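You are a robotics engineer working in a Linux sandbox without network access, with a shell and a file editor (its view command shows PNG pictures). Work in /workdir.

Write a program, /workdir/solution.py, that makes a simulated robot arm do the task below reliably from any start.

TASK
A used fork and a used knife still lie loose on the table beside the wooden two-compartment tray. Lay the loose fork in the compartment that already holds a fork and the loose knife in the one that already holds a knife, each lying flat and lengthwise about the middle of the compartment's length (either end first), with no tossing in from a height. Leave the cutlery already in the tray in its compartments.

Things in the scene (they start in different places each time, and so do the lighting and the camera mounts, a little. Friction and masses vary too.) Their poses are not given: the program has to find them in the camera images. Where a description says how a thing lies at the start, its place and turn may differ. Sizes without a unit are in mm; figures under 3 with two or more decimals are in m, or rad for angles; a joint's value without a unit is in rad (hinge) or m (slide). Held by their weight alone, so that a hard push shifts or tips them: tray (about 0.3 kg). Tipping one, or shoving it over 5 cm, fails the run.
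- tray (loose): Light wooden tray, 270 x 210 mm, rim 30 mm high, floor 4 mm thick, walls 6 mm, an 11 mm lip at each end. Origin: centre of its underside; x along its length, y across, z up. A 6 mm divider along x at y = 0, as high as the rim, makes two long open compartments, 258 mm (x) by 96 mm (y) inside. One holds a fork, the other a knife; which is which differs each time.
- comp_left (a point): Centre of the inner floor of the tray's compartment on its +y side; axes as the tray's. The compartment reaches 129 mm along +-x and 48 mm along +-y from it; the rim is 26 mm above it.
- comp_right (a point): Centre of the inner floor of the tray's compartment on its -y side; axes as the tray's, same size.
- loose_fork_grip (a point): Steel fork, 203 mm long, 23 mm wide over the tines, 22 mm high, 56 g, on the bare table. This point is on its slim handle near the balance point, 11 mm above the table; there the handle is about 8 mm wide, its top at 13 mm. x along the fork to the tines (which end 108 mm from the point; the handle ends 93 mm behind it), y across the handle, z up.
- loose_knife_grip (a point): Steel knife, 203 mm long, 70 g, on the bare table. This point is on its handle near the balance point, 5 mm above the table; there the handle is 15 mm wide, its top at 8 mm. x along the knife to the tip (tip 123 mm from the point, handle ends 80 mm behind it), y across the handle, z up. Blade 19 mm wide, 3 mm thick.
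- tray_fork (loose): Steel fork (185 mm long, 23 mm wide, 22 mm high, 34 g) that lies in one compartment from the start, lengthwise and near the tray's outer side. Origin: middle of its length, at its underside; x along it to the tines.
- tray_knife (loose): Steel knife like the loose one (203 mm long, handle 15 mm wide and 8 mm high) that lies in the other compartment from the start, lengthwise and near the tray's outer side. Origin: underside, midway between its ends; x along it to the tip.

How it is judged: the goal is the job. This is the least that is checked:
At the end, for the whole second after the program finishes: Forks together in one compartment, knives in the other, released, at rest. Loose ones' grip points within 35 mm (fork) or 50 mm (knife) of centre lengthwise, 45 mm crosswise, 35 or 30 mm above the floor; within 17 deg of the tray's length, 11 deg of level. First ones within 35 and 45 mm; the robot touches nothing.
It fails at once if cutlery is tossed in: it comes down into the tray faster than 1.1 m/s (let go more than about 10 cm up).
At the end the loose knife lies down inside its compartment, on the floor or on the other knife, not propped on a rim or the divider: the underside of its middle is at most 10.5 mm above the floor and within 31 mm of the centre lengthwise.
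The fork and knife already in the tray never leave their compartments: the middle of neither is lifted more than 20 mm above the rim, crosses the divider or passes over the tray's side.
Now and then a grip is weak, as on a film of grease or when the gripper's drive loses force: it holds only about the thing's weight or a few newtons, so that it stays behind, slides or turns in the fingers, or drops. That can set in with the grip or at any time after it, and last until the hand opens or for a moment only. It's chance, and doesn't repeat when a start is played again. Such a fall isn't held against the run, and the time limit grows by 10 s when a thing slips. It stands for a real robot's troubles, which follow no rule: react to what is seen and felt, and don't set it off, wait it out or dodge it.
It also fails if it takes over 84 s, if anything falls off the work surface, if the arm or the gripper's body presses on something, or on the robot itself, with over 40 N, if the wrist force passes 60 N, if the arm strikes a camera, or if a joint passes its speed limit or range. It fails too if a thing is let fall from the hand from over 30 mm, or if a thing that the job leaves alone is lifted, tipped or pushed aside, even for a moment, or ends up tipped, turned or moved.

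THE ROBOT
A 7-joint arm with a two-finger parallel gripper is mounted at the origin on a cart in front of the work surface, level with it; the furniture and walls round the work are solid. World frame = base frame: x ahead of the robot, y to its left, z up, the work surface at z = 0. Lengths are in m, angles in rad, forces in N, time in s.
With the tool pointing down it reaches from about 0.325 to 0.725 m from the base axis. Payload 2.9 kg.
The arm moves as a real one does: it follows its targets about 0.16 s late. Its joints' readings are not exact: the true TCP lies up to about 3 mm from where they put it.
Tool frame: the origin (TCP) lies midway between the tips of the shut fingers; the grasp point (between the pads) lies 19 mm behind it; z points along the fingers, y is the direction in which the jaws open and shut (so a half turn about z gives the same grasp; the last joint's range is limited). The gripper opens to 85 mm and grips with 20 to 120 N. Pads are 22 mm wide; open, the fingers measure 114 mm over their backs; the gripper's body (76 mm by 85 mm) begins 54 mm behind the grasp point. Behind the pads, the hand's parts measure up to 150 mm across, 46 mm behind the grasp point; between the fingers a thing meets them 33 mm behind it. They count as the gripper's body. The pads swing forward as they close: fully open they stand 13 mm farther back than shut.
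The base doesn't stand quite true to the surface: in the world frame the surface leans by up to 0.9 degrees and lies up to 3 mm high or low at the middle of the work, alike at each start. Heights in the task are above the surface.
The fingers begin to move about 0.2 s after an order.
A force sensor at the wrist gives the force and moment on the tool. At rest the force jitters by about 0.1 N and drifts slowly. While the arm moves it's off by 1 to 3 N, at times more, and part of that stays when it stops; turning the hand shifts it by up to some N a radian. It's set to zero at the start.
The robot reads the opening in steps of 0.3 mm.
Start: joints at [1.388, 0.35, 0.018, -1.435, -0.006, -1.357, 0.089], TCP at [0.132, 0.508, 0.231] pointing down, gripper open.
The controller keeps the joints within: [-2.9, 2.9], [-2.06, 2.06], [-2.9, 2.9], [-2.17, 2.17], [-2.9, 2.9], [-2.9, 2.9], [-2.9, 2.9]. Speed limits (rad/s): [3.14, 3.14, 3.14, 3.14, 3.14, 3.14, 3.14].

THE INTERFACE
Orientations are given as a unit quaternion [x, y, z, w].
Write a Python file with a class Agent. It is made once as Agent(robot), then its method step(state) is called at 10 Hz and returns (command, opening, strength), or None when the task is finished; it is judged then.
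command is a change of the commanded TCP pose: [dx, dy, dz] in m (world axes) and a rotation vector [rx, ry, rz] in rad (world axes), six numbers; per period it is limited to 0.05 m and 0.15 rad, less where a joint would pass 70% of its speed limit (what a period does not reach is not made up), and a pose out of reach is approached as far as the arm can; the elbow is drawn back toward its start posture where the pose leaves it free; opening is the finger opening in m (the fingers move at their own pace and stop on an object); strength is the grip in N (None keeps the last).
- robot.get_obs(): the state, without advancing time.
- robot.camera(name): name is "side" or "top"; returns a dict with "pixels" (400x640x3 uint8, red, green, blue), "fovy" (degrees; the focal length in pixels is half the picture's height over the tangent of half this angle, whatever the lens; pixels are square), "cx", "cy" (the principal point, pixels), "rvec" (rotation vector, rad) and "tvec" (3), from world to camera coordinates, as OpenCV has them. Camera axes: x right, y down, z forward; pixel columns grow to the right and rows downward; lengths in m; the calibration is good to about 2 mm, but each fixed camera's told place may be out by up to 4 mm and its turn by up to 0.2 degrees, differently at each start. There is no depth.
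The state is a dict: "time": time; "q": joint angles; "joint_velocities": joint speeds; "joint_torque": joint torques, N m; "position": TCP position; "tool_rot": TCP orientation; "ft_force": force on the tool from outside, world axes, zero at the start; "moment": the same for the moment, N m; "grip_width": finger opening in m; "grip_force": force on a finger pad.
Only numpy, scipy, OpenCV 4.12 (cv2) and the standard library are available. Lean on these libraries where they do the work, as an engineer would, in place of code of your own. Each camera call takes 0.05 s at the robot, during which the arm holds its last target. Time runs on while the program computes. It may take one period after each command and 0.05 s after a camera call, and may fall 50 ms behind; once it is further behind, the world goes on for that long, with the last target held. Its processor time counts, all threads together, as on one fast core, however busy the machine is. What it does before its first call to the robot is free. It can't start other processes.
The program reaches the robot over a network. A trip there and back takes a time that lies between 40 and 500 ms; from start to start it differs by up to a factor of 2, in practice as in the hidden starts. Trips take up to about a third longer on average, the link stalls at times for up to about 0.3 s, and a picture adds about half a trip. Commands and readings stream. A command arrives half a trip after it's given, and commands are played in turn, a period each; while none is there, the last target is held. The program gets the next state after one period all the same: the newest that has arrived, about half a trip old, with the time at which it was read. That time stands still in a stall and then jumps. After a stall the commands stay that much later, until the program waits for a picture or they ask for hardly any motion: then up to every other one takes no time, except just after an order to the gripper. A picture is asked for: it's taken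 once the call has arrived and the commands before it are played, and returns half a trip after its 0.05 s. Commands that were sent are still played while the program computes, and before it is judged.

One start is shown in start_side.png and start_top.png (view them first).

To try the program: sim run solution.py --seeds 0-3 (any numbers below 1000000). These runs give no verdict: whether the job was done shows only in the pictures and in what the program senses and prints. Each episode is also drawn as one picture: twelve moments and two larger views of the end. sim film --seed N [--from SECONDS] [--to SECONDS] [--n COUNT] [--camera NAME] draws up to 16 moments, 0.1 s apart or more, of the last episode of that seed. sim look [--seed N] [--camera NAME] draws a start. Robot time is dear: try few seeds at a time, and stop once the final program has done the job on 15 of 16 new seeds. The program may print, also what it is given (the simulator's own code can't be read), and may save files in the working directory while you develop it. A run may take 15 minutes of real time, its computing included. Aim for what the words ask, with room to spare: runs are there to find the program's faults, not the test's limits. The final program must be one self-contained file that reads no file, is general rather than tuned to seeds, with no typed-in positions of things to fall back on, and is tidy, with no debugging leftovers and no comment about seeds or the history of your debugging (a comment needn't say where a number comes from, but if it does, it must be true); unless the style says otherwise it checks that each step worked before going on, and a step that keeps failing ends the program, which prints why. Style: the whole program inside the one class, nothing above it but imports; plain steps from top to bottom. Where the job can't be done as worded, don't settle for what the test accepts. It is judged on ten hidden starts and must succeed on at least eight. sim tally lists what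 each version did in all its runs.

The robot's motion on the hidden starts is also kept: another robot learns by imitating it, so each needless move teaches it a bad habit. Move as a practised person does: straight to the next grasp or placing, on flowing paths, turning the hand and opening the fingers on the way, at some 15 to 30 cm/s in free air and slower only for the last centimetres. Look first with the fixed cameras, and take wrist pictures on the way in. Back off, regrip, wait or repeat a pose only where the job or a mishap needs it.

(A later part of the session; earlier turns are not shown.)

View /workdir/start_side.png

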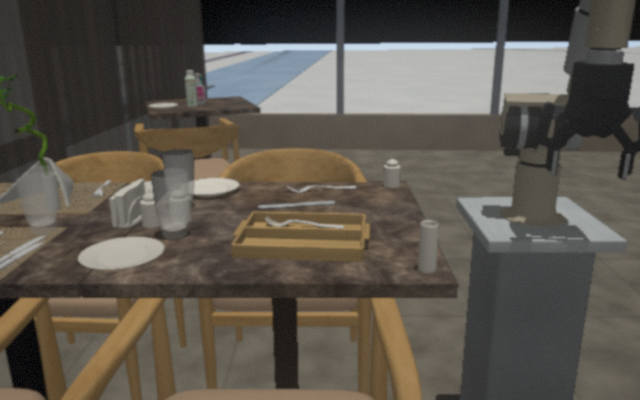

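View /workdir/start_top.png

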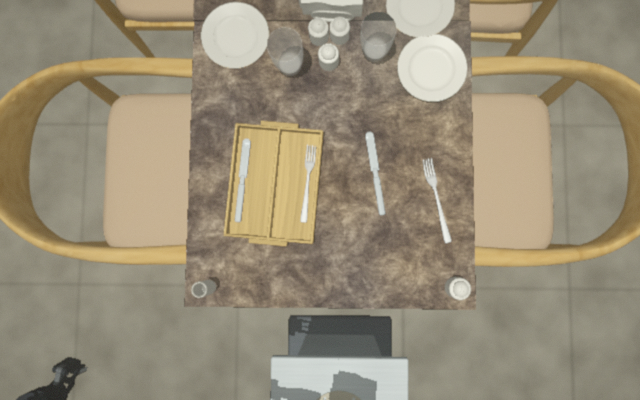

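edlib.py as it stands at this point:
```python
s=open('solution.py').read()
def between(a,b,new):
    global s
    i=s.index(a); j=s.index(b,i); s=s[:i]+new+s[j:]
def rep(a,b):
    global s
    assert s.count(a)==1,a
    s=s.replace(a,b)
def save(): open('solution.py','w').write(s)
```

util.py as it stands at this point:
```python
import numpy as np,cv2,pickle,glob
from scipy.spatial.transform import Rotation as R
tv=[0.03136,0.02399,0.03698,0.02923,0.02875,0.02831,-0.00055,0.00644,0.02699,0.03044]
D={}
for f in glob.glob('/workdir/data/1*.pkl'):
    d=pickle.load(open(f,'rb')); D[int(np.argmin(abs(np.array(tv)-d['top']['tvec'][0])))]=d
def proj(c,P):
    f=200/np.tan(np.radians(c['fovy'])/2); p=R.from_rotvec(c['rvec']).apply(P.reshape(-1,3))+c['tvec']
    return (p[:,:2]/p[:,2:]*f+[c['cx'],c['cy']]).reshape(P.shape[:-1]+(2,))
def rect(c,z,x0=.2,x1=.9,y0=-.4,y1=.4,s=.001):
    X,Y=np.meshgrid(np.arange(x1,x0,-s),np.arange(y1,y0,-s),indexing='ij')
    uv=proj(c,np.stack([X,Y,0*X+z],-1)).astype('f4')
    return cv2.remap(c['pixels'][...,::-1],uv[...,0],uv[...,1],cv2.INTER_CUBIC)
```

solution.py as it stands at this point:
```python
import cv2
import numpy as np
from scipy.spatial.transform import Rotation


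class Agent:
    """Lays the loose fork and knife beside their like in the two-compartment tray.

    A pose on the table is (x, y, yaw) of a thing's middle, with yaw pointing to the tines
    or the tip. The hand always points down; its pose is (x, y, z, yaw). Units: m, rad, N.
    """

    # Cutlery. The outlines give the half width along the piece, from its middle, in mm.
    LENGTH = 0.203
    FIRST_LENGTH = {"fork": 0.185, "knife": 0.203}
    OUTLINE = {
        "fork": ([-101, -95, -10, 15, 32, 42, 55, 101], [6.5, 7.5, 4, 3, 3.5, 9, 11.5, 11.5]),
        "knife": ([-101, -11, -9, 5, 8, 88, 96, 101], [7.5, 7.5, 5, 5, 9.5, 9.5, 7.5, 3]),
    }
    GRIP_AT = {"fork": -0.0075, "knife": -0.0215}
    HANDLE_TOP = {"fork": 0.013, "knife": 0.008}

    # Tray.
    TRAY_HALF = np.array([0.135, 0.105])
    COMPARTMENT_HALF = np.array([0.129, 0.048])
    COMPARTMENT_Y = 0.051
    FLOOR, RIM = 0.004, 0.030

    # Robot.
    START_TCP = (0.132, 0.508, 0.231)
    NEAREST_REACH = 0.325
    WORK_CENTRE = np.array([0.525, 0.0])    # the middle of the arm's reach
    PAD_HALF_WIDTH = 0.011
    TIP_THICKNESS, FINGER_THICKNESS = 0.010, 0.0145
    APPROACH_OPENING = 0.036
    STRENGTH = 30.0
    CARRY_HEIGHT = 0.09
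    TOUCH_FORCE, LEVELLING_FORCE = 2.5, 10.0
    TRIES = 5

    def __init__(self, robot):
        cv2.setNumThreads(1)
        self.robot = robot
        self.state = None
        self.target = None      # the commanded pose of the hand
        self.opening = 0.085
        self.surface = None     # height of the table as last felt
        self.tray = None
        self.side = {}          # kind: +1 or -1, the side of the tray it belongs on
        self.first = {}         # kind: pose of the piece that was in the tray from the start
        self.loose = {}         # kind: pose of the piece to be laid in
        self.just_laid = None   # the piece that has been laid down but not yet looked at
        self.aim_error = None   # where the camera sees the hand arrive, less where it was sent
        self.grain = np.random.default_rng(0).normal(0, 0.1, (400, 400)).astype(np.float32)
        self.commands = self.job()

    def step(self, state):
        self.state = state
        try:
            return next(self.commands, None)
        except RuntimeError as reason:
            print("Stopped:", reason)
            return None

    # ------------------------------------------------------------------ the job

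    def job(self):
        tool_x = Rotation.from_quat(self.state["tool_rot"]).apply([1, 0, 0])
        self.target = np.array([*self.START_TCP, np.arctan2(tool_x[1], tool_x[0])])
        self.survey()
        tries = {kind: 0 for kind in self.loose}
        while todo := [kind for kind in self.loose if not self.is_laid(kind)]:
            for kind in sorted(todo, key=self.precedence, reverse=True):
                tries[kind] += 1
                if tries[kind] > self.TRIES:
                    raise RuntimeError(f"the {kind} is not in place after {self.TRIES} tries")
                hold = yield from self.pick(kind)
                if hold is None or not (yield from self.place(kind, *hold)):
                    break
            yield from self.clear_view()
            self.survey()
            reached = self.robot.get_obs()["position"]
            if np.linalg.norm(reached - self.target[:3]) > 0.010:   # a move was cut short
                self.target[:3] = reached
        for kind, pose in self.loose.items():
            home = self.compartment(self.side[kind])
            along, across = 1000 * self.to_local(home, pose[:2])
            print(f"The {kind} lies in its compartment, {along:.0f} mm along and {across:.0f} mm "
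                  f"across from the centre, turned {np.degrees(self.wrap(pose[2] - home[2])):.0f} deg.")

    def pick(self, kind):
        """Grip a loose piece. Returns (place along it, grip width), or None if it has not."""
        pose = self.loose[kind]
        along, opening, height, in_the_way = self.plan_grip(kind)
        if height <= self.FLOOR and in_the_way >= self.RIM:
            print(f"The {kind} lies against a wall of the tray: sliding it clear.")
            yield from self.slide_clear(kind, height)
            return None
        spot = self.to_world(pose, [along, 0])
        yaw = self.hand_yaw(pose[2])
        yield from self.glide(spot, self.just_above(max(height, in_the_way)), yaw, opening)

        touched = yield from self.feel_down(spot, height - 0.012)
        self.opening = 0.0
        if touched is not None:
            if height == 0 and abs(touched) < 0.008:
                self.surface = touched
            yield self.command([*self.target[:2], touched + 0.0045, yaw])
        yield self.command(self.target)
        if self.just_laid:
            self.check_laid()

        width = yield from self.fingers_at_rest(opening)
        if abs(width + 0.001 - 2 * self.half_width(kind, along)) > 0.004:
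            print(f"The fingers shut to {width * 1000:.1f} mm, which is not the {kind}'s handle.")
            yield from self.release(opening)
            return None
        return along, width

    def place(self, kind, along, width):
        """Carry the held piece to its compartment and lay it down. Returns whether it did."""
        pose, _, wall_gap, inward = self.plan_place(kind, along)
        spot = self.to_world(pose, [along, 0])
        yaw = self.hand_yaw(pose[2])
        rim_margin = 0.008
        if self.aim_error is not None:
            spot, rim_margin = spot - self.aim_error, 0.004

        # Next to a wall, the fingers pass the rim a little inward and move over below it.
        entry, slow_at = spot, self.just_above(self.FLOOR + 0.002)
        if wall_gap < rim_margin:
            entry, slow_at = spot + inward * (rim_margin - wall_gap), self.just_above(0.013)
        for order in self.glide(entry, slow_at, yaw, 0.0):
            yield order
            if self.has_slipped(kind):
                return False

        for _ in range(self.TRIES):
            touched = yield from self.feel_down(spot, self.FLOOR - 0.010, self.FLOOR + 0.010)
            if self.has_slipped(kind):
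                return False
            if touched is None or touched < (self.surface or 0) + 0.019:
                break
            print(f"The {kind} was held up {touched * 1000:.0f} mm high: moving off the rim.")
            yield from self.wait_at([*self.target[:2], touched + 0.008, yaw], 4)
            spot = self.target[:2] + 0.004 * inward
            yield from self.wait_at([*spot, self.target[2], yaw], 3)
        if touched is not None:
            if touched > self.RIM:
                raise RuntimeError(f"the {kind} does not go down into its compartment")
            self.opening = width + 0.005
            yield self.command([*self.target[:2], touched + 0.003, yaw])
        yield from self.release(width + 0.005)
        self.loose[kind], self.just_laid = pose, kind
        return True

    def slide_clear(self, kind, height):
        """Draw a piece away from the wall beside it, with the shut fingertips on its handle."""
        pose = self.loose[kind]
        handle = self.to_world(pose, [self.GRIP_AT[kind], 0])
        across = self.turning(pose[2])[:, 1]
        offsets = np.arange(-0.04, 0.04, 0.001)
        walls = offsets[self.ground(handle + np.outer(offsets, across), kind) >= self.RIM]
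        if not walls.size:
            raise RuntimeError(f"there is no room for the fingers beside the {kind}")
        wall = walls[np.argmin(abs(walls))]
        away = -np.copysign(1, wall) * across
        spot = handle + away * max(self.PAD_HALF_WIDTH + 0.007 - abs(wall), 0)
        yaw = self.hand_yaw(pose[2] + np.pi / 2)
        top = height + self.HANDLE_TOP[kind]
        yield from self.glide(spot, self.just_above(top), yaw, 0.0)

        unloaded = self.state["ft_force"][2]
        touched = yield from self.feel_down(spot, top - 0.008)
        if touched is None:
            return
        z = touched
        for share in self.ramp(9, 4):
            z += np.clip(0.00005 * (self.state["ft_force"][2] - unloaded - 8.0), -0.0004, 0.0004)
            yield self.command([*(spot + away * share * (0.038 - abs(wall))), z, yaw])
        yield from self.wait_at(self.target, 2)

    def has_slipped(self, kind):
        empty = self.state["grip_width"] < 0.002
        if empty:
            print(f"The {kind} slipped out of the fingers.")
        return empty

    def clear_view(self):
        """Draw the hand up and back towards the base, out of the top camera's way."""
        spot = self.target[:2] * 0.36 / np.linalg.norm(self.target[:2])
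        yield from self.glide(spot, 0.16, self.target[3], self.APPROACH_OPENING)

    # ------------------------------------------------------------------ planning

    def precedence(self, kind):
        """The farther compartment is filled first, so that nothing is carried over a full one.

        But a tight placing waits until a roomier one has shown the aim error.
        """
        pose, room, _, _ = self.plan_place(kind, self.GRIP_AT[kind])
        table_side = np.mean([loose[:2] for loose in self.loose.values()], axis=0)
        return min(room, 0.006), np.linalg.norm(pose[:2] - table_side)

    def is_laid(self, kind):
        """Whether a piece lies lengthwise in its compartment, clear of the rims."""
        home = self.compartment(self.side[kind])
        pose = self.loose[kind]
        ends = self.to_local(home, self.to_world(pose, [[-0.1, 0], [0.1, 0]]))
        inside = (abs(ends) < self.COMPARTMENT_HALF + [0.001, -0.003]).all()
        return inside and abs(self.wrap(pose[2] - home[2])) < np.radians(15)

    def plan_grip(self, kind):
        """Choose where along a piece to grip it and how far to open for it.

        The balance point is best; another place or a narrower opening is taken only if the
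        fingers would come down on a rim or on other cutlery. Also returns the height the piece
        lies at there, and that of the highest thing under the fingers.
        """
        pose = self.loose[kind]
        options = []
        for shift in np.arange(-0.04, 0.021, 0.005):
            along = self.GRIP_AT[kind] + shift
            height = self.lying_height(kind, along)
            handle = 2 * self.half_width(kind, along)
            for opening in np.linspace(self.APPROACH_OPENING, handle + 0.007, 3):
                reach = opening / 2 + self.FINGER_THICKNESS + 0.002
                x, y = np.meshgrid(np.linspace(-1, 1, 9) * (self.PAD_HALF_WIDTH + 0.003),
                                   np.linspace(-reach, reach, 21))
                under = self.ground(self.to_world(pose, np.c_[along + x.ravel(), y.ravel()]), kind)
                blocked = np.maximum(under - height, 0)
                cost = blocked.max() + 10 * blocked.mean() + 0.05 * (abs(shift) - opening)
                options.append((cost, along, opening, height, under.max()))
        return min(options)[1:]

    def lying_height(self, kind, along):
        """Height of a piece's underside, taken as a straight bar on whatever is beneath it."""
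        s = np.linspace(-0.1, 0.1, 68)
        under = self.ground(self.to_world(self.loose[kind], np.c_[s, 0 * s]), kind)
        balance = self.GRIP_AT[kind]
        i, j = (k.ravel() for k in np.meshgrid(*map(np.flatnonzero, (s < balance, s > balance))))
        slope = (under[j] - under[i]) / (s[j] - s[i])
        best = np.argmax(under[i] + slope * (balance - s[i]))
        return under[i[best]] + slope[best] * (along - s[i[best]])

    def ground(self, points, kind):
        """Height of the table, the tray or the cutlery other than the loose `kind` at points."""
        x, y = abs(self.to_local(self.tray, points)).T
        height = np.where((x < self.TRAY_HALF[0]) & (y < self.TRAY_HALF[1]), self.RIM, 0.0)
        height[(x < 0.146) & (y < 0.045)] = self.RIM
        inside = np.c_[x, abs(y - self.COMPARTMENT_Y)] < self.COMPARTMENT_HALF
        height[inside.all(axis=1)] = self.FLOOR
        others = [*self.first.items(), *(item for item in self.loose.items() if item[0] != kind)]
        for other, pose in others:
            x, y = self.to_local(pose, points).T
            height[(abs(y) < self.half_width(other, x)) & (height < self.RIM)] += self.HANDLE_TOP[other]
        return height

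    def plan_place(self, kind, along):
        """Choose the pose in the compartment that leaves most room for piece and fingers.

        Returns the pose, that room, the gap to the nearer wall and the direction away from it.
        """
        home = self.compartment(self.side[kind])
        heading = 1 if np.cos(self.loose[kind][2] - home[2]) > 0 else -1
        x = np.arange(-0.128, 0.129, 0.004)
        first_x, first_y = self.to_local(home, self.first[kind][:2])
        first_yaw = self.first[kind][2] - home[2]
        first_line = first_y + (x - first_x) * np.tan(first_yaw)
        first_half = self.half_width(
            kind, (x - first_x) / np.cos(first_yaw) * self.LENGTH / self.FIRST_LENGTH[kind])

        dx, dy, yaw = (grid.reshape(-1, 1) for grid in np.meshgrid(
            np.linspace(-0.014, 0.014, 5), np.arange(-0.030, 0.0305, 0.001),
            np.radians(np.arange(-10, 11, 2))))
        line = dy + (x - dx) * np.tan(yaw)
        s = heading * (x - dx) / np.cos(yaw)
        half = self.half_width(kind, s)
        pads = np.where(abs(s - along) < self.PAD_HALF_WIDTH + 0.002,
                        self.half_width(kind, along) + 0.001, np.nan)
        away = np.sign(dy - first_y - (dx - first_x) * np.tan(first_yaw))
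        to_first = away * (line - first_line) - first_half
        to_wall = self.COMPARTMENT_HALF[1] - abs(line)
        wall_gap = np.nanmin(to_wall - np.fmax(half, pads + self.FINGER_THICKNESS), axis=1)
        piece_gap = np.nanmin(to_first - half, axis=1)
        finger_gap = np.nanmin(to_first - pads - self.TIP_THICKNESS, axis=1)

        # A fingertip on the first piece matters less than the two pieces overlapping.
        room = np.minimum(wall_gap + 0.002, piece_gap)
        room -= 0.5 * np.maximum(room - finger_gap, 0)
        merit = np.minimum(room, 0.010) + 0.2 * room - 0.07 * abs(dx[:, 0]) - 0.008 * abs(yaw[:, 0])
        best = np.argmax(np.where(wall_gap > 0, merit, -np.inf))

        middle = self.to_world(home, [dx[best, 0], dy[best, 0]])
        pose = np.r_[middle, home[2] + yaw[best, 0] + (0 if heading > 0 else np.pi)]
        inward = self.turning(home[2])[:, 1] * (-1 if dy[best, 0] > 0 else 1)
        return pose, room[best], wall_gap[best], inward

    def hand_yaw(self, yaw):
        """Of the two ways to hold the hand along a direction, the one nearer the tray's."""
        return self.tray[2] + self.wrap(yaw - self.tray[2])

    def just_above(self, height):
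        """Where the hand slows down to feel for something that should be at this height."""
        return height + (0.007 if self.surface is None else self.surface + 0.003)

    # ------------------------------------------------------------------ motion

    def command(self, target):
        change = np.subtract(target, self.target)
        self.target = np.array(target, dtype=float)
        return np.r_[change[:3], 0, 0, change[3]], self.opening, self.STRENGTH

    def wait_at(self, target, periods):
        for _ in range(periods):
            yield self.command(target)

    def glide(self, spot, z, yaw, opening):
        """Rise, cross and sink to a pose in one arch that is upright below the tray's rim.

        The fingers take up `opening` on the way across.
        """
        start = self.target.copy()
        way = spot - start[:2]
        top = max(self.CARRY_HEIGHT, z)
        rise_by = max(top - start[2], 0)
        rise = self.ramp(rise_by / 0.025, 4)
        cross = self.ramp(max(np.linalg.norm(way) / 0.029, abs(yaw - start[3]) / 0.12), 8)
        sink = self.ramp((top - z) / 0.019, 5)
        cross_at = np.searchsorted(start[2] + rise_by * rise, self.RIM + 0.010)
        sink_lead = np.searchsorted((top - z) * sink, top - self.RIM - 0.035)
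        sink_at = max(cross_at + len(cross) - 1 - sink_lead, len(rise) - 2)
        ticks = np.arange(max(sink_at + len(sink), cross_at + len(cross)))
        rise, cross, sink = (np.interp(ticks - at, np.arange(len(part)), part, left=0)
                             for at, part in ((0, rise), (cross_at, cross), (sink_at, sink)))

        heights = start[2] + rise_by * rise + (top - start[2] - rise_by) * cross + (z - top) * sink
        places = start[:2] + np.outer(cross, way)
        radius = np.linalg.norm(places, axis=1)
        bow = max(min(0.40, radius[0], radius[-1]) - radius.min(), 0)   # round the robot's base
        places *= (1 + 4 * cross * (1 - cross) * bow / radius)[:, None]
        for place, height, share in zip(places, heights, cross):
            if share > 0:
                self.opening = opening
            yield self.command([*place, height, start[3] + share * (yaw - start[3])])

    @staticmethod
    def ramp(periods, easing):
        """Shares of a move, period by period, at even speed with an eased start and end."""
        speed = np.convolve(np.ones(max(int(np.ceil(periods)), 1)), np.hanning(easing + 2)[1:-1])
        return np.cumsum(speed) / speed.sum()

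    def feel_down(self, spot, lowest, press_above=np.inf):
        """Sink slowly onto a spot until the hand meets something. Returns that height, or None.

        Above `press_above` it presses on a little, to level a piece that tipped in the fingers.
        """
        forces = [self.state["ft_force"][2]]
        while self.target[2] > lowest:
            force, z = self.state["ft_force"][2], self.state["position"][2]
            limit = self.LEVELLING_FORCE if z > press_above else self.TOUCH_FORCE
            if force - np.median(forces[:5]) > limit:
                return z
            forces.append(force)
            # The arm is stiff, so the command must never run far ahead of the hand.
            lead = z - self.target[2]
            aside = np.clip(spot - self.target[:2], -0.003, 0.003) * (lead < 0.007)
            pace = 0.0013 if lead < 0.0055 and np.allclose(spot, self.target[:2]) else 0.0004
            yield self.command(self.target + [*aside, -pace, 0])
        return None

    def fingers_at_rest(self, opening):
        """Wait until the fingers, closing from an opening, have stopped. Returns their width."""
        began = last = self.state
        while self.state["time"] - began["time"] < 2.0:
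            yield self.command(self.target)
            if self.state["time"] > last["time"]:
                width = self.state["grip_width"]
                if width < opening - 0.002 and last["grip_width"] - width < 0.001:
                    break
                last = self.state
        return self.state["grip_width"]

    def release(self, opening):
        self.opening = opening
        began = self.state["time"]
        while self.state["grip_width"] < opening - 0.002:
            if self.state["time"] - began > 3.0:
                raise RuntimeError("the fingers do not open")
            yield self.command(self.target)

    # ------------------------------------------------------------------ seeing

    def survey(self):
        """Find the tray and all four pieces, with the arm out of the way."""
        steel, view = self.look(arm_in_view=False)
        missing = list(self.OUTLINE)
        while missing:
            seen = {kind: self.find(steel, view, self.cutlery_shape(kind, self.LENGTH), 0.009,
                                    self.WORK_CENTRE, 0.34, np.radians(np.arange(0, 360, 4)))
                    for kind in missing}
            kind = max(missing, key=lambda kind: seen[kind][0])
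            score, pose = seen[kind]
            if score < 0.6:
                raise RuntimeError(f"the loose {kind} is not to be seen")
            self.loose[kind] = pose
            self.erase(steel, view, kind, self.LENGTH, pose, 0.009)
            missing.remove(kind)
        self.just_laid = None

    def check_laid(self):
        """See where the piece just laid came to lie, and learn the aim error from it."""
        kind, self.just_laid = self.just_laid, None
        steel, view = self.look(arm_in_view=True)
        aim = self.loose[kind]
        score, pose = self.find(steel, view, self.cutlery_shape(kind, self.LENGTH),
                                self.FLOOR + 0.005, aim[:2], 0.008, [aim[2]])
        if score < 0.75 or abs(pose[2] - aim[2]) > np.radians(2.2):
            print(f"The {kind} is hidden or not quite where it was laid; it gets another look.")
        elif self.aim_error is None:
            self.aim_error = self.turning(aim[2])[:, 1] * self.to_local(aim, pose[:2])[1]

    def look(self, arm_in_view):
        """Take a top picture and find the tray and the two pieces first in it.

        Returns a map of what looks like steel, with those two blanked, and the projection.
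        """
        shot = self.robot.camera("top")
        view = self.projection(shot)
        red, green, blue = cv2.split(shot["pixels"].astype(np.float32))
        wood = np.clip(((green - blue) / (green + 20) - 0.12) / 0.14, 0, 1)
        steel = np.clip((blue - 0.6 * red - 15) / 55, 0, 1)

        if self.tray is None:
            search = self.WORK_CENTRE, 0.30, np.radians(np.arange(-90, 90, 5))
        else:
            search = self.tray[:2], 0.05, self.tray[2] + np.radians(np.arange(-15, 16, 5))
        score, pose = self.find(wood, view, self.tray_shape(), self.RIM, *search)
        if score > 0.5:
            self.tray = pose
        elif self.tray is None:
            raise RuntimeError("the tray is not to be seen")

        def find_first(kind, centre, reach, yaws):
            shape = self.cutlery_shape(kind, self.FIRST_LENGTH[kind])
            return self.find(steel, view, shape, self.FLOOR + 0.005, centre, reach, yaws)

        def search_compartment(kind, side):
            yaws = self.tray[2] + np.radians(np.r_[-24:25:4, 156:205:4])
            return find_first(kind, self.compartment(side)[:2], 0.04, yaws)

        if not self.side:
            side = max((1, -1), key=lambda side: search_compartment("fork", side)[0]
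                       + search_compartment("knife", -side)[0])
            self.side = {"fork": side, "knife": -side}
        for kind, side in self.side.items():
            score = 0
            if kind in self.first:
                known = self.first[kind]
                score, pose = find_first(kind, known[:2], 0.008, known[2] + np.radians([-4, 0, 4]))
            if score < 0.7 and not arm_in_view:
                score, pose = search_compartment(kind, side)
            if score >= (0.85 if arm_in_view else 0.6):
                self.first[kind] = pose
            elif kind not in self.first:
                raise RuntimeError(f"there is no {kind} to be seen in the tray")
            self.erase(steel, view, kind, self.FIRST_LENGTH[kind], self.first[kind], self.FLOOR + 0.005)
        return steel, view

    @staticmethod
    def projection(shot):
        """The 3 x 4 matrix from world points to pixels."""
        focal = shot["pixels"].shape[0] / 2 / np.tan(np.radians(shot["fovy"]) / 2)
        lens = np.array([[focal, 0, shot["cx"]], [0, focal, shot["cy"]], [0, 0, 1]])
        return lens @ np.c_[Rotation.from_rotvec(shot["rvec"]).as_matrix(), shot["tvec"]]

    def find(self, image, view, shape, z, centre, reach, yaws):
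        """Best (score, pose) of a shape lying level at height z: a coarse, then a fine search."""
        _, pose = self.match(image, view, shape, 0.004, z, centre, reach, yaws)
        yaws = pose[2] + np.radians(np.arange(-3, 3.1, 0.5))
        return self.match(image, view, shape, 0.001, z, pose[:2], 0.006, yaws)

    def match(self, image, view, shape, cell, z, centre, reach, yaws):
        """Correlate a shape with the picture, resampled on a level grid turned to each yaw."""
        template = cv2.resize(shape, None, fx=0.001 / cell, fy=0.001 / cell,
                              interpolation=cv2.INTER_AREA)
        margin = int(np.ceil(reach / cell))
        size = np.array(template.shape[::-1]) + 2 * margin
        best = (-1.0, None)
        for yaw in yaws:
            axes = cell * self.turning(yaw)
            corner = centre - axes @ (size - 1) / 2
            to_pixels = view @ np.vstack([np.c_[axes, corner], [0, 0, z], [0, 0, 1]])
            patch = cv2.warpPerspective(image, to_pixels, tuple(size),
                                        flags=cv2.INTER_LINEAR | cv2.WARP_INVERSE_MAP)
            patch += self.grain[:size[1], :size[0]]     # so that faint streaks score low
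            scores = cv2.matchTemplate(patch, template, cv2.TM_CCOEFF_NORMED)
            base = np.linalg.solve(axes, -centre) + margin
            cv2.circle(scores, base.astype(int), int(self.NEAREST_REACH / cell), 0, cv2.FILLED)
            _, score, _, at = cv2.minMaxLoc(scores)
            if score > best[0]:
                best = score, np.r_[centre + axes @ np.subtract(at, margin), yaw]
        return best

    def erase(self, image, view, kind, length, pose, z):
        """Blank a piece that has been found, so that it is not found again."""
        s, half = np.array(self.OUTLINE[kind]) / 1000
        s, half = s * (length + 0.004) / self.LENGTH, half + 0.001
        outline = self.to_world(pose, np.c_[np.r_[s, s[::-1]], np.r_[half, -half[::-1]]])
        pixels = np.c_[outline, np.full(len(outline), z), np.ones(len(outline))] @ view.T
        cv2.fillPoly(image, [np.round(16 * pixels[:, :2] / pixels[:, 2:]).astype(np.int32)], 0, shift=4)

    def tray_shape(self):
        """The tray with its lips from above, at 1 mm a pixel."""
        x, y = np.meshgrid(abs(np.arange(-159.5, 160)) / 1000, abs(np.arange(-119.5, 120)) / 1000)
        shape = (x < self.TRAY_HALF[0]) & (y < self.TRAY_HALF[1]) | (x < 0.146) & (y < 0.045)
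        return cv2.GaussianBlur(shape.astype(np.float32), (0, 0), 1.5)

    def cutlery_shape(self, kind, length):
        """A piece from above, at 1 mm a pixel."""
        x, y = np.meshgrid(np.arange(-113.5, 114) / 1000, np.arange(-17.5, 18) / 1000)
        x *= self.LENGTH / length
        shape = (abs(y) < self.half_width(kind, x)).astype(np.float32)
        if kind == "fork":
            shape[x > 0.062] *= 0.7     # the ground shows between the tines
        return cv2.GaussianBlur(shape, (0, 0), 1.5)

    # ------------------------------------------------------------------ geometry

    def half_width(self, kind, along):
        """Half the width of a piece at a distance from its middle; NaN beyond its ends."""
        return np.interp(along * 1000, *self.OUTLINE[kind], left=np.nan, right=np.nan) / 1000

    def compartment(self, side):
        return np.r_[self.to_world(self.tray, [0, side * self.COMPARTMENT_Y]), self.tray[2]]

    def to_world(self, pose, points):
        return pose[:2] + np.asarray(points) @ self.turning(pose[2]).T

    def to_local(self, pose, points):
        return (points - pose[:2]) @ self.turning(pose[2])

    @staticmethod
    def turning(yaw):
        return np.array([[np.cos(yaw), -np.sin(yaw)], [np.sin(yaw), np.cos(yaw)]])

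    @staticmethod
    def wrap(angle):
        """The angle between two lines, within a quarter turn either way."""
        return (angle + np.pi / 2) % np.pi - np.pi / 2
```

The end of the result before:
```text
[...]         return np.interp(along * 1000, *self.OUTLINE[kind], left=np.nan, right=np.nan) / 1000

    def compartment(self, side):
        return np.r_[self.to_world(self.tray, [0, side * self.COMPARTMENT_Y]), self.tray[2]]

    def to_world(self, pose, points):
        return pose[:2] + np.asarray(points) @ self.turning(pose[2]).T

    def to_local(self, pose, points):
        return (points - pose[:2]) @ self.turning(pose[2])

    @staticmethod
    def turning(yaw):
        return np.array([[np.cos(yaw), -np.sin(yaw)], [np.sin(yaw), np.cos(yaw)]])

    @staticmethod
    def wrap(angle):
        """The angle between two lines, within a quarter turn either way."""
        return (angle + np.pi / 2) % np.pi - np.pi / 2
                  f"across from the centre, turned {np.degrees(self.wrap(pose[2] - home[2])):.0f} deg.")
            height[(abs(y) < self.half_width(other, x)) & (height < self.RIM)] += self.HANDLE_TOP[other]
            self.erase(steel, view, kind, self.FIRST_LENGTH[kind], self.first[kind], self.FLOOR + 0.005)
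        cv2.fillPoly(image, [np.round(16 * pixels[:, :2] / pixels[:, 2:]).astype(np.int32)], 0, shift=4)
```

```bash
cd /workdir; python3 - <<'E'
from edlib import *
rep("""        if touched is not None:
            if touched > self.RIM:
                raise RuntimeError(f"the {kind} does not go down into its compartment")
            self.opening = width + 0.005
            yield self.command([*self.target[:2], touched + 0.003, yaw])
        yield from self.release(width + 0.005)
""","""        else:
            raise RuntimeError(f"the {kind} does not go down into its compartment")

        self.opening = width + 0.005
        if touched is not None:
            yield self.command([*self.target[:2], touched + 0.003, yaw])
        yield from self.release(self.opening)
""")
rep("""            print(f"The {kind} lies in its compartment, {along:.0f} mm along and {across:.0f} mm "
                  f"across from the centre, turned {np.degrees(self.wrap(pose[2] - home[2])):.0f} deg.")
""","""            turn = np.degrees(self.wrap(pose[2] - home[2]))
            print(f"The {kind} lies in its compartment, {along:.0f} mm along and {across:.0f} mm "
                  f"across from the centre, turned {turn:.0f} deg.")
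""")
rep("""            height[(abs(y) < self.half_width(other, x)) & (height < self.RIM)] += self.HANDLE_TOP[other]
""","""            covered = (abs(y) < self.half_width(other, x)) & (height < self.RIM)
            height[covered] += self.HANDLE_TOP[other]
""")
rep("""            self.erase(steel, view, kind, self.FIRST_LENGTH[kind], self.first[kind], self.FLOOR + 0.005)
""","""            self.erase(steel, view, kind, self.FIRST_LENGTH[kind], self.first[kind],
                       self.FLOOR + 0.005)
""")
rep("""        cv2.fillPoly(image, [np.round(16 * pixels[:, :2] / pixels[:, 2:]).astype(np.int32)], 0, shift=4)
""","""        sixteenths = np.round(16 * pixels[:, :2] / pixels[:, 2:]).astype(np.int32)
        cv2.fillPoly(image, [sixteenths], 0, shift=4)
""")
rep("""Returns (place along it, grip width), or None if it has not.""","""Returns (place along it, grip width), or None if not gripped.""")
rep("""The farther compartment is filled first, so that nothing is carried over a full one.

        But a tight placing waits until a roomier one has shown the aim error.""","""Which piece goes first: a roomy placing before a tight one, which then profits from
        the aim error seen; otherwise the farther compartment, so as not to cross a full one.""")
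save()
E
mk(){ (cat solution.py devtail.py fault.py; echo "WHERE=$1") > $2; }
mk "dict(fork=9,knife=-.05)" f3.py
sim run f3.py --seeds 7 | grep -v -e scores -e '^    0.0'; sim run solution.py --seeds 100-105
```

```text
seed 7: ran (36.55 s, 1.32 s of it while the program computed)
  peaks (forces smoothed over 0.04 s; joint_speed as a share of its limit): {'wrist_N': 22.53, 'joint_speed': 0.36}
  printed:
    5.8 touch 0.6 at [ 580. -273.] err [-0.6  0.3  3.5] took 0.9 w 35.9
    6.5 grip 14.0 z 3.4 F -0.5
    6.5 place knife room 13.2 wall 12.0
    8.7 FORCED DROP knife -0.032
    The knife slipped out of the fingers.
    11.2 knife first [-3. 29. -1.] loose [  1.3 -63.4   2. ] aim [  0. -13.   0.]
    11.2 fork first [  6.  -25.    0.5] loose [ -23.6 -199.4  -62. ] aim 
    11.2 grip plan knife [-62.  36.   4.  30.]
    The knife lies against a wall of the tray: sliding it clear.
    15.2 touch 11.2 at [593. 192.] err [-0.   0.2  4.2] took 0.8 w 0.0
    18.4 knife first [-3. 29. -1.] loose [  0.6 -89.5   2.5] aim [  0. -13.   0.]
    18.4 fork first [  6.  -25.    0.5] loose [ -23.6 -199.4  -62. ] aim 
    18.4 grip plan knife [-22.  29.   4.   4.]
    22.1 touch 2.8 at [591. 176.] err [-0.1 -0.3  3.4] took 0.7 w 29.1
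    22.6 grip 14.0 z 3.5 F 7.5
    22.6 place knife room 13.7 wall 12.0
    25.3 touch 3.1 at [596. 251.] err [ 0.  -0.1  4.2] took 0.9 w 14.0
    25.6 grip plan fork [-8. 36.  0.  0.]
    28.8 touch 0.2 at [526. -26.] err [-0.1  0.3  3.9] took 0.7 w 35.9
    29.0 aim_error [-0.1 -1. ]
    29.4 grip 6.2 z 1.4 F 8.7
    29.4 place fork room 15.6 wall 13.6
    32.7 touch 3.8 at [559. 180.] err [-0.7 -0.1  3.2] took 0.8 w 6.2
    34.8 knife first [-4.  28.1 -1. ] loose [  1.9 -12.5   0.5] aim [  3. -12.   0.]
    34.8 fork first [  6.  -25.    0.5] loose [-0.5 16.5  1. ] aim [-0. 15.  0.]
    The knife lies in its compartment, 2 mm along and -12 mm across from the centre, turned 0 deg.
    The fork lies in its compartment, -0 mm along and 16 mm across from the centre, turned 1 deg.
seed 7 drawn, picture: /workdir/pics/film_31_7.png
1 run
seed 100: ran (28.17 s, 0.78 s of it while the program computed)
  peaks (forces smoothed over 0.04 s; joint_speed as a share of its limit): {'wrist_N': 28.95, 'joint_speed': 0.49}
  printed:
    The knife slipped out of the fingers.
    The knife lies in its compartment, 5 mm along and -26 mm across from the centre, turned -6 deg.
    The fork lies in its compartment, -9 mm along and -26 mm across from the centre, turned -8 deg.
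seed 101: ran (21.69 s, 0.54 s of it while the program computed)
  peaks (forces smoothed over 0.04 s; joint_speed as a share of its limit): {'wrist_N': 31.87, 'joint_speed': 0.25}
  printed:
    The knife lies in its compartment, 0 mm along and -13 mm across from the centre, turned 0 deg.
    The fork lies in its compartment, -0 mm along and 10 mm across from the centre, turned 1 deg.
seed 102: ran (20.26 s, 0.58 s of it while the program computed)
  peaks (forces smoothed over 0.04 s; joint_speed as a share of its limit): {'wrist_N': 25.22, 'joint_speed': 0.23}
  printed:
    The knife lies in its compartment, 1 mm along and -10 mm across from the centre, turned 0 deg.
    The fork lies in its compartment, 4 mm along and 12 mm across from the centre, turned 1 deg.
seed 103: ran (21.64 s, 0.56 s of it while the program computed)
  peaks (forces smoothed over 0.04 s; joint_speed as a share of its limit): {'wrist_N': 29.11, 'joint_speed': 0.75}
  printed:
    The knife lies in its compartment, 3 mm along and 12 mm across from the centre, turned 0 deg.
    The fork lies in its compartment, 4 mm along and -7 mm across from the centre, turned 1 deg.
seed 104: ran (21.52 s, 0.62 s of it while the program computed)
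  peaks (forces smoothed over 0.04 s; joint_speed as a share of its limit): {'wrist_N': 17.4, 'joint_speed': 0.24}
  printed:
    The knife lies in its compartment, -1 mm along and 11 mm across from the centre, turned 2 deg.
    The fork lies in its compartment, 1 mm along and -14 mm across from the centre, turned 1 deg.
seed 105: ran (22.75 s, 0.61 s of it while the program computed)
  peaks (forces smoothed over 0.04 s; joint_speed as a share of its limit): {'wrist_N': 30.66, 'joint_speed': 0.95}
  printed:
    The knife lies in its compartment, -0 mm along and -8 mm across from the centre, turned 0 deg.
    The fork lies in its compartment, 1 mm along and 13 mm across from the centre, turned 1 deg.
seed 100 drawn, picture: /workdir/pics/film_37_100.png
seed 101 drawn, picture: /workdir/pics/film_37_101.png
seed 102 drawn, picture: /workdir/pics/film_37_102.png
seed 103 drawn, picture: /workdir/pics/film_37_103.png
seed 104 drawn, picture: /workdir/pics/film_37_104.png
seed 105 drawn, picture: /workdir/pics/film_37_105.png
6 run
```

```bash
cd /workdir; cat solution.py devtail.py > dev.py; sim run dev.py --seeds 103,105 | grep -v scores; cat > jv.py <<'E'
from util import *
import os
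np.set_printoptions(suppress=True,linewidth=200,precision=2)
for f in sorted(glob.glob('data/run_*.pk'),key=os.path.getmtime)[-2:]:
    log,_=pickle.load(open(f,'rb')); print(f)
    v=np.array([abs(l[0]['joint_velocities']) for l in log]); 
    for i in sorted(np.argsort(-v.max(1))[:6]): print(round(log[i][0]['time'],2), v[i].round(2), log[i][1].round(3))
    t=np.array([l[0]['time'] for l in log]); d=np.diff(t); print('gaps',[(round(t[i],2),round(d[i],2)) for i in np.flatnonzero(abs(d-.1)>.05)])
E
python3 jv.py
```

```text
seed 103: ran (22.21 s, 0.78 s of it while the program computed)
  peaks (forces smoothed over 0.04 s; joint_speed as a share of its limit): {'wrist_N': 25.78, 'joint_speed': 0.72}
  printed:
    0.0 tag 548_175
    0.0 knife first [  5.  -25.    0.5] loose [  50.6 -198.7  -16.5] aim 
    0.0 fork first [ 7. 26.  1.] loose [ -80.7 -419.7  -15. ] aim 
    0.0 grip plan fork [-8. 36.  0.  0.]
    5.2 touch 1.3 at [ 500. -198.] err [-0.4  0.2  2.5] took 0.7 w 35.9
    6.0 grip 7.4 z 5.6 F -0.3
    6.0 place fork room 16.9 wall 15.6
    10.2 touch 4.7 at [537. 213.] err [ 0.  -0.1  5.6] took 1.2 w 6.2
    10.8 grip plan knife [-22.  36.   0.   0.]
    14.4 touch -0.6 at [604. -63.] err [-0.2  0.2  5. ] took 1.1 w 35.9
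    14.6 aim_error [-0.7  6.9]
    15.2 grip 14.0 z 0.7 F 13.2
    15.2 place knife room 13.6 wall 14.0
    18.1 touch 4.5 at [531. 126.] err [ 0.  -0.1  4.3] took 0.6 w 14.0
    20.3 knife first [  4.4 -26.    0.5] loose [ 2.  10.3  0.5] aim [ 0. 11.  0.]
    20.3 fork first [ 7.6 24.9  0.5] loose [ 3.8 -5.6  0.5] aim [  2.3 -13.   -0.5]
    The knife lies in its compartment, 2 mm along and 10 mm across from the centre, turned 0 deg.
    The fork lies in its compartment, 4 mm along and -6 mm across from the centre, turned 0 deg.
seed 105: ran (22.64 s, 0.77 s of it while the program computed)
  peaks (forces smoothed over 0.04 s; joint_speed as a share of its limit): {'wrist_N': 23.02, 'joint_speed': 0.23}
  printed:
    0.0 tag 581_220
    0.0 knife first [-1. 26.  0.] loose [ -43.4 -338.9    8. ] aim 
    0.0 fork first [  3. -26.   0.] loose [ -14.6 -379.4   -2. ] aim 
    0.0 grip plan knife [-22.  36.   0.   0.]
    5.0 touch 0.5 at [516. -71.] err [-0.3  0.2  3.4] took 0.9 w 35.9
    5.6 grip 13.7 z 3.1 F -0.8
    5.6 place knife room 13.5 wall 12.0
    9.2 touch 3.5 at [560. 258.] err [-0.2  0.2  3.9] took 0.9 w 13.7
    9.6 grip plan fork [-8. 36.  0.  0.]
    13.8 touch 0.5 at [ 559. -210.] err [-0.1  0.1  5.5] took 1.0 w 35.9
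    14.0 aim_error [-0.  6.]
    14.7 grip 6.2 z 1.8 F 12.5
    14.7 place fork room 16.6 wall 14.6
    18.5 touch 3.7 at [574. 177.] err [-0.   0.   4.1] took 0.9 w 6.2
    20.8 knife first [-1.7 26.   0.5] loose [ 0.6 -7.   0.5] aim [  0.7 -13.    0.5]
    20.8 fork first [  3.7 -26.    0.5] loose [ 2.3 13.   1. ] aim [ 1.3 14.   0.5]
    The knife lies in its compartment, 1 mm along and -7 mm across from the centre, turned 0 deg.
    The fork lies in its compartment, 2 mm along and 13 mm across from the centre, turned 1 deg.
seed 103 drawn, picture: /workdir/pics/film_39_103.png
seed 105 drawn, picture: /workdir/pics/film_39_105.png
2 run
data/run_581_220.pk
2.73 [0.67 0.29 0.09 0.16 0.15 0.1  0.34] [0.45 0.04 0.12 0.36]
2.78 [0.68 0.3  0.07 0.18 0.15 0.09 0.32] [0.47 0.01 0.11 0.31]
2.94 [0.69 0.34 0.01 0.25 0.14 0.06 0.26] [ 0.48 -0.01  0.1   0.26]
3.13 [0.68 0.35 0.01 0.32 0.11 0.01 0.17] [ 0.5  -0.05  0.1   0.18]
3.24 [0.66 0.35 0.07 0.35 0.1  0.   0.11] [ 0.51 -0.06  0.09  0.16]
20.09 [0.14 0.57 0.14 0.7  0.07 0.12 0.01] [0.41 0.13 0.16 0.  ]
gaps [(np.float64(0.0), np.float64(0.63)), (np.float64(2.78), np.float64(0.16)), (np.float64(11.12), np.float64(0.0)), (np.float64(11.12), np.float64(0.0)), (np.float64(11.12), np.float64(0.31)), (np.float64(14.04), np.float64(0.55)), (np.float64(17.8), np.float64(0.04)), (np.float64(17.84), np.float64(0.16))]
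data/run_548_175.pk
2.7 [0.7  0.23 0.14 0.08 0.14 0.05 0.37] [0.43 0.02 0.13 0.29]
2.79 [0.72 0.25 0.11 0.13 0.15 0.08 0.35] [ 0.44 -0.01  0.13  0.24]
2.89 [0.73 0.28 0.07 0.17 0.15 0.07 0.32] [ 0.45 -0.04  0.12  0.19]
2.99 [0.73 0.29 0.03 0.21 0.15 0.05 0.28] [ 0.46 -0.06  0.12  0.13]
3.1 [0.72 0.31 0.   0.24 0.14 0.03 0.22] [ 0.47 -0.09  0.11  0.08]
3.19 [0.7  0.32 0.   0.27 0.13 0.02 0.17] [ 0.47 -0.12  0.11  0.03]
gaps [(np.float64(0.0), np.float64(0.6)), (np.float64(5.6), np.float64(0.01)), (np.float64(5.61), np.float64(0.0)), (np.float64(5.61), np.float64(0.28)), (np.float64(14.6), np.float64(0.52)), (np.float64(18.11), np.float64(0.04)), (np.float64(18.15), np.float64(0.0)), (np.float64(18.15), np.float64(0.27))]
```

```bash
cd /workdir; cat > jv2.py <<'E'
import sys
from util import *
np.set_printoptions(suppress=True,linewidth=220,precision=2)
log,_=pickle.load(open(f'data/run_{sys.argv[1]}.pk','rb'))
for a,b in zip(sys.argv[2::2],sys.argv[3::2]):
  print()
  for i,(st,p,o) in enumerate(log):
    if float(a)<=st['time']<=float(b): print('%.2f'%st['time'],(st['position']*1000).round(1),'dq',((st['q']-log[i-1][0]['q'])*1000).round(1),'v7 %.2f'%st['joint_velocities'][6],'F',st['ft_force'].round(1),'Mz %.3f'%st['moment'][2],'%.1f %.1f %.1f'%(o*1000,st['grip_width']*1000,st['grip_force']))
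E
python3 jv2.py 548_175 5 6.9 10 11.3 14.3 15.8 18 19; python3 - <<'E'
from util import *
import os
np.set_printoptions(suppress=True,linewidth=220,precision=2)
for f in sorted(glob.glob('data/run_*.pk'),key=os.path.getmtime):
    log,_=pickle.load(open(f,'rb')); v=np.array([abs(l[0]['joint_velocities']) for l in log]); i=v.max(1).argmax()
    low=[j for j,l in enumerate(log) if l[0]['position'][2]<.012]; j=low[v[low].max(1).argmax()]
    print(f,'%.2f'%(v.max()/3.14),v[i].argmax()+1,'low: t %.1f'%log[j][0]['time'],v[j],'w %.1f'%(log[j][0]['grip_width']*1e3))
E
```

```text

5.09 [ 499.3 -198.     2.4] dq [-5.3  0.   8.1 -2.8 -6.2  3.7  4.5] v7 0.04 F [-0.  -0.6  0.1] Mz -0.002 36.0 35.9 0.0
5.19 [ 499.2 -198.     1.3] dq [-5.1 -0.2  7.7 -2.1 -6.1  2.7  4.4] v7 0.05 F [0.3 0.2 3.4] Mz -0.008 0.0 35.9 1.5
5.29 [ 499.2 -198.     1.1] dq [-3.7 -0.7  6.4 -0.4 -7.2 -0.7  7. ] v7 0.06 F [-1.6  1.2 16.4] Mz -0.005 0.0 35.9 8.2
5.39 [ 499.2 -198.     1.2] dq [-3.5 -1.8  6.2 -1.4 -6.7  0.4  5.6] v7 0.03 F [-0.5 -0.8  6.8] Mz 0.008 0.0 35.9 3.4
5.50 [ 499.2 -199.5    1.9] dq [-6.9 -3.3  6.6 -1.9 -6.   1.8  3.3] v7 0.04 F [ 0.1 -1.5  2.3] Mz -0.013 0.0 28.8 1.2
5.60 [ 499.2 -198.2    2.6] dq [-3.6 -3.7  7.1 -2.1 -4.1 -1.2  3.2] v7 0.04 F [ 0.2 -0.4 -0.4] Mz 0.006 0.0 14.0 0.0
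5.61 [ 499.2 -198.     2.7] dq [-0.3 -0.3  0.6 -0.2 -0.4 -0.2  0.3] v7 0.04 F [ 0.1  0.1 -0.3] Mz -0.003 0.0 12.8 0.0
5.61 [ 499.2 -198.     2.7] dq [0. 0. 0. 0. 0. 0. 0.] v7 0.04 F [ 0.1  0.1 -0.3] Mz -0.003 0.0 12.8 0.0
5.89 [ 499.4 -197.9    5.2] dq [-6.8 -7.6 10.4 -2.4 -9.3 -1.9  7.4] v7 -0.00 F [-0.2 -0.  -0.2] Mz -0.017 0.0 6.2 29.0
6.00 [ 499.5 -198.     5.6] dq [-1.5 -1.3  2.2 -0.5 -2.  -0.1  1.1] v7 0.02 F [ 0.1 -0.1 -0.3] Mz -0.014 0.0 7.4 9.6
6.10 [ 499.4 -198.     5.9] dq [-2.8 -1.5  4.1 -1.  -3.5 -0.   2.3] v7 0.03 F [ 0.  -0.2 -0.3] Mz -0.010 0.0 7.4 9.3
6.19 [ 499.3 -197.9    5.9] dq [-3.1 -1.4  4.5 -1.2 -3.8 -0.   2.6] v7 0.03 F [-0.2 -0.3 -0.3] Mz -0.011 0.0 7.4 9.3
6.29 [ 499.2 -197.9    6. ] dq [-3.5 -1.5  5.2 -1.3 -4.3  0.   3.1] v7 0.03 F [-0.1 -0.2 -0.3] Mz -0.008 0.0 7.4 9.3
6.40 [ 499.3 -198.     6.7] dq [-3.7 -2.6  5.3 -1.1 -4.8 -0.   3.7] v7 0.03 F [-0.  -0.3 -0.6] Mz -0.009 0.0 7.4 9.3
6.49 [ 499.  -198.     9.9] dq [-2.6 -6.5  3.8  0.1 -4.7 -6.4  3.5] v7 0.05 F [ 0.6 -0.2 -1.3] Mz -0.001 0.0 6.2 29.4
6.60 [ 496.1 -197.    18.9] dq [ -2.1 -16.8   3.2   0.5  -6.8 -22.9   5.3] v7 0.05 F [-0.8 -0.6 -2.1] Mz -0.018 0.0 6.2 29.2
6.69 [ 495.5 -196.7   33.2] dq [ -0.8 -21.9   1.7   8.8  -7.  -32.5   5.5] v7 0.06 F [ 0.4 -1.  -0.7] Mz -0.007 0.0 6.2 29.2
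6.79 [ 496.1 -196.2   51.8] dq [ -0.  -27.6   2.1  12.7  -8.1 -38.    7.5] v7 0.08 F [-0.2 -1.  -0.1] Mz -0.005 0.0 6.2 29.2
6.89 [ 496.1 -194.5   68.8] dq [  1.9 -25.8   2.6  10.4  -8.1 -34.2  10. ] v7 0.11 F [ 0.  -0.8 -0.3] Mz -0.002 0.0 6.2 29.2

10.00 [537.6 212.5   6.8] dq [ 0.5  2.  -0.9 -0.5  1.9  2.4  0.9] v7 0.01 F [ 0.1 -0.4  0.6] Mz -0.035 0.0 6.2 29.4
10.09 [537.5 212.6   5.6] dq [ 0.5  1.8 -0.7 -0.5  1.1  2.2  0.7] v7 -0.01 F [-0.2 -0.3  0.8] Mz -0.009 0.0 6.2 29.5
10.20 [537.4 212.7   4.7] dq [ 0.6  1.4 -0.9 -0.1  0.9  1.4 -1.3] v7 -0.01 F [-0.6 -0.4  4.6] Mz -0.030 12.4 6.2 29.8
10.29 [537.4 212.6   4.6] dq [ 0.6  0.4 -0.8  0.4  0.3 -0.1 -0.6] v7 0.00 F [-0.6  0.1  9.4] Mz -0.014 12.4 6.2 30.3
10.39 [537.4 212.6   4.5] dq [ 0.9  0.4 -1.   0.2  0.   0.2 -0.3] v7 -0.00 F [-2.6  0.  15.7] Mz -0.043 12.4 6.2 30.9
10.50 [537.6 212.6   4.4] dq [ 0.8  0.5 -0.9  0.3 -0.1  0.6 -0.4] v7 -0.01 F [-4.  -0.5 22. ] Mz -0.026 12.4 6.2 31.4
10.59 [537.7 212.6   4.4] dq [ 0.3 -0.  -0.7  0.   0.9  0.3 -0.5] v7 -0.00 F [-3.1 -0.3 21.3] Mz -0.029 12.4 6.2 31.3
10.70 [537.6 212.6   3.6] dq [ 0.2  0.9 -0.3 -0.8  0.5  2.  -0.7] v7 0.02 F [-0.7  1.7 29.4] Mz -0.015 12.4 9.8 19.0
10.80 [537.7 211.3   3.8] dq [-2.5 -0.2 -0.3  0.5  1.8 -1.8 -1.8] v7 -0.06 F [-0.6  1.9  9. ] Mz 0.003 12.4 12.5 4.7
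10.89 [537.6 211.3   3.8] dq [ 0.3 -0.  -0.4 -0.1  0.2 -0.1 -1.3] v7 -0.00 F [1.7 0.6 7. ] Mz -0.005 12.4 12.5 3.4
10.99 [537.6 211.3   3.8] dq [ 0.4  0.1 -0.4  0.1  0.1  0.1 -0.2] v7 0.00 F [1.8 0.9 7. ] Mz -0.014 12.4 12.5 3.5
11.09 [537.6 211.3   3.8] dq [ 0.4  0.  -0.4 -0.  -0.   0.   0.2] v7 -0.00 F [2.1 1.  6.4] Mz -0.003 36.0 12.5 3.2
11.20 [536.9 211.1   3.8] dq [ 0.3 -0.  -0.5  0.   0.8 -2.2 -1.9] v7 -0.00 F [2.2 1.  5.7] Mz -0.000 36.0 12.5 2.9
11.30 [532.9 209.5   5.5] dq [  0.   -3.3  -0.1  -0.8   2.1 -14.4   2.3] v7 -0.01 F [ 0.  -0.3 -1.2] Mz -0.000 36.0 12.5 0.0

14.30 [604.  -63.2   0.5] dq [-1.1  1.5  2.  -1.3 -1.6  2.6  1.2] v7 0.01 F [-0.2 -0.2 -0.2] Mz -0.011 36.0 35.9 0.0
14.40 [603.9 -63.2  -0.6] dq [-1.1  1.3  1.7 -0.8 -1.6  1.9  1. ] v7 0.02 F [-0.1  0.8  4.7] Mz -0.025 0.0 35.9 2.7
14.50 [603.9 -63.2  -0.6] dq [-0.7  0.1  1.5  0.1 -1.8 -0.6  1.5] v7 0.01 F [-1.4  0.4  7.2] Mz -0.024 0.0 35.9 3.6
14.60 [603.9 -63.2  -0.7] dq [-0.4 -0.2  1.2 -0.5 -1.7  0.3  1.1] v7 0.01 F [-2.5  0.5 12.5] Mz -0.050 0.0 35.9 6.2
15.12 [603.9 -62.9   0.7] dq [-2.8 -2.7  5.5 -0.1 -5.1 -3.4  1.7] v7 0.00 F [ 0.3  0.3 12.2] Mz -0.005 0.0 14.0 35.7
15.22 [603.9 -63.    0.7] dq [-0.4  0.   0.8  0.  -1.  -0.2  0.5] v7 0.00 F [ 0.1 -0.  13.2] Mz -0.013 0.0 14.0 36.1
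15.32 [603.9 -62.9   0.7] dq [-0.7 -0.2  1.1 -0.2 -0.8 -0.1  0.6] v7 0.00 F [ 0.1 -0.2 11. ] Mz -0.014 0.0 14.0 35.4
15.41 [603.9 -63.    0.8] dq [-1.1 -0.4  1.2 -0.3 -0.4  0.   0.3] v7 -0.00 F [ 1.5 -0.9  3.2] Mz -0.015 0.0 14.0 32.1
15.52 [599.9 -63.1   3.8] dq [ -2.5  -5.5   2.   -0.6   0.3 -16.1   0.6] v7 0.01 F [-0.5 -0.4 -1.2] Mz -0.002 0.0 14.0 30.4
15.61 [598.7 -62.9  14.9] dq [ -0.8 -16.3   1.3   4.2   0.  -22.6   0.9] v7 0.01 F [-1.2 -0.  -1. ] Mz -0.023 0.0 14.0 30.4
15.71 [600.9 -62.9  34.2] dq [ -0.7 -24.6   1.9  13.6  -1.7 -32.2   0.7] v7 0.01 F [ 0.3 -0.6 -0.2] Mz -0.010 0.0 14.0 30.4

18.02 [530.8 126.1   6. ] dq [ 1.9  2.8 -2.3 -0.3  2.8  3.  -1.3] v7 -0.01 F [ 0.2  0.  -0.5] Mz -0.000 0.0 14.0 30.4
18.11 [530.7 126.3   4.7] dq [ 1.4  2.2 -1.8 -0.2  1.9  2.4 -1. ] v7 -0.01 F [ 0.1  0.  -0.8] Mz 0.017 0.0 14.0 30.4
18.15 [530.7 126.3   4.5] dq [ 0.7  0.5 -0.9  0.1  0.6  0.3 -0.4] v7 -0.01 F [-0.8  0.1  4.8] Mz -0.001 19.0 14.0 33.4
18.15 [530.7 126.3   4.5] dq [0. 0. 0. 0. 0. 0. 0.] v7 -0.01 F [-0.8  0.1  4.8] Mz -0.001 19.0 14.0 33.4
18.42 [530.7 126.3   4.4] dq [ 4.4  0.9 -5.2  0.6  2.2  0.7 -1.7] v7 -0.00 F [-5.9 -0.3 25.1] Mz -0.003 19.0 14.0 40.6
18.52 [530.7 126.3   4.4] dq [ 0.5  0.1 -0.7  0.   0.5  0.2 -0.4] v7 -0.01 F [-5.3 -0.2 24.7] Mz -0.013 19.0 14.0 40.4
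18.62 [530.7 126.3   4.4] dq [ 0.6  0.1 -0.9  0.2  0.8  0.  -0.6] v7 -0.00 F [-2.   0.1 20.5] Mz -0.010 19.0 14.0 39.0
18.71 [530.9 124.4   4.2] dq [-1.3  0.5 -1.1 -0.2 -2.4 -0.3 -0.1] v7 -0.10 F [ 0.3 -0.3 11.6] Mz -0.003 19.0 19.0 5.8
18.82 [530.9 124.4   4.2] dq [-1.1 -0.1 -1.   0.1  5.1  0.8 -6.5] v7 0.02 F [ 0.4 -0.2 13.6] Mz 0.003 19.0 19.0 6.9
18.91 [530.9 124.4   4.3] dq [ 1.2  0.1 -1.5  0.1  0.6  0.2 -0.1] v7 -0.01 F [ 0.6 -0.1 11.5] Mz -0.022 36.0 19.0 5.8
data/run_538_226.pk 0.41 4 low: t 18.7 [0.08 0.01 0.03 0.01 0.05 0.   0.63] w 19.6
data/run_547_173.pk 0.35 4 low: t 18.1 [0.   0.1  0.   0.05 0.02 0.31 0.01] w 19.9
data/run_569_206.pk 0.46 7 low: t 5.7 [0.03 0.02 0.03 0.01 0.01 0.   0.45] w 6.8
data/run_551_111.pk 0.23 2 low: t 14.3 [0.01 0.14 0.   0.   0.04 0.17 0.03] w 14.0
data/run_557_240.pk 0.22 4 low: t 13.7 [0.03 0.2  0.02 0.12 0.   0.25 0.02] w 5.9
data/run_559_212.pk 0.24 7 low: t 18.5 [0.   0.   0.01 0.   0.   0.02 0.37] w 14.0
data/run_568_169.pk 0.23 4 low: t 17.1 [0.04 0.16 0.01 0.   0.01 0.21 0.01] w 6.2
data/run_629_99.pk 0.26 4 low: t 17.8 [0.01 0.14 0.01 0.01 0.   0.25 0.01] w 14.8
data/run_525_182.pk 0.28 7 low: t 31.2 [0.03 0.19 0.01 0.07 0.   0.45 0.  ] w 14.0
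data/run_581_148.pk 0.37 7 low: t 11.8 [0.01 0.01 0.   0.02 0.02 0.01 1.15] w 6.8
data/run_592_181.pk 0.41 6 low: t 17.7 [0.01 0.11 0.   0.03 0.02 0.18 0.  ] w 18.7
data/run_599_206.pk 0.26 4 low: t 26.1 [0.02 0.14 0.01 0.02 0.02 0.22 0.04] w 19.0
data/run_635_213.pk 0.36 7 low: t 29.3 [0.01 0.19 0.01 0.12 0.03 0.25 0.03] w 14.3
data/run_571_214.pk 0.36 7 low: t 25.9 [0.   0.04 0.   0.   0.03 0.25 0.02] w 19.0
data/run_581_220.pk 0.22 4 low: t 10.0 [0.01 0.17 0.01 0.05 0.   0.27 0.  ] w 18.7
data/run_548_175.pk 0.23 1 low: t 10.7 [0.   0.04 0.   0.09 0.14 0.2  0.02] w 9.8
```

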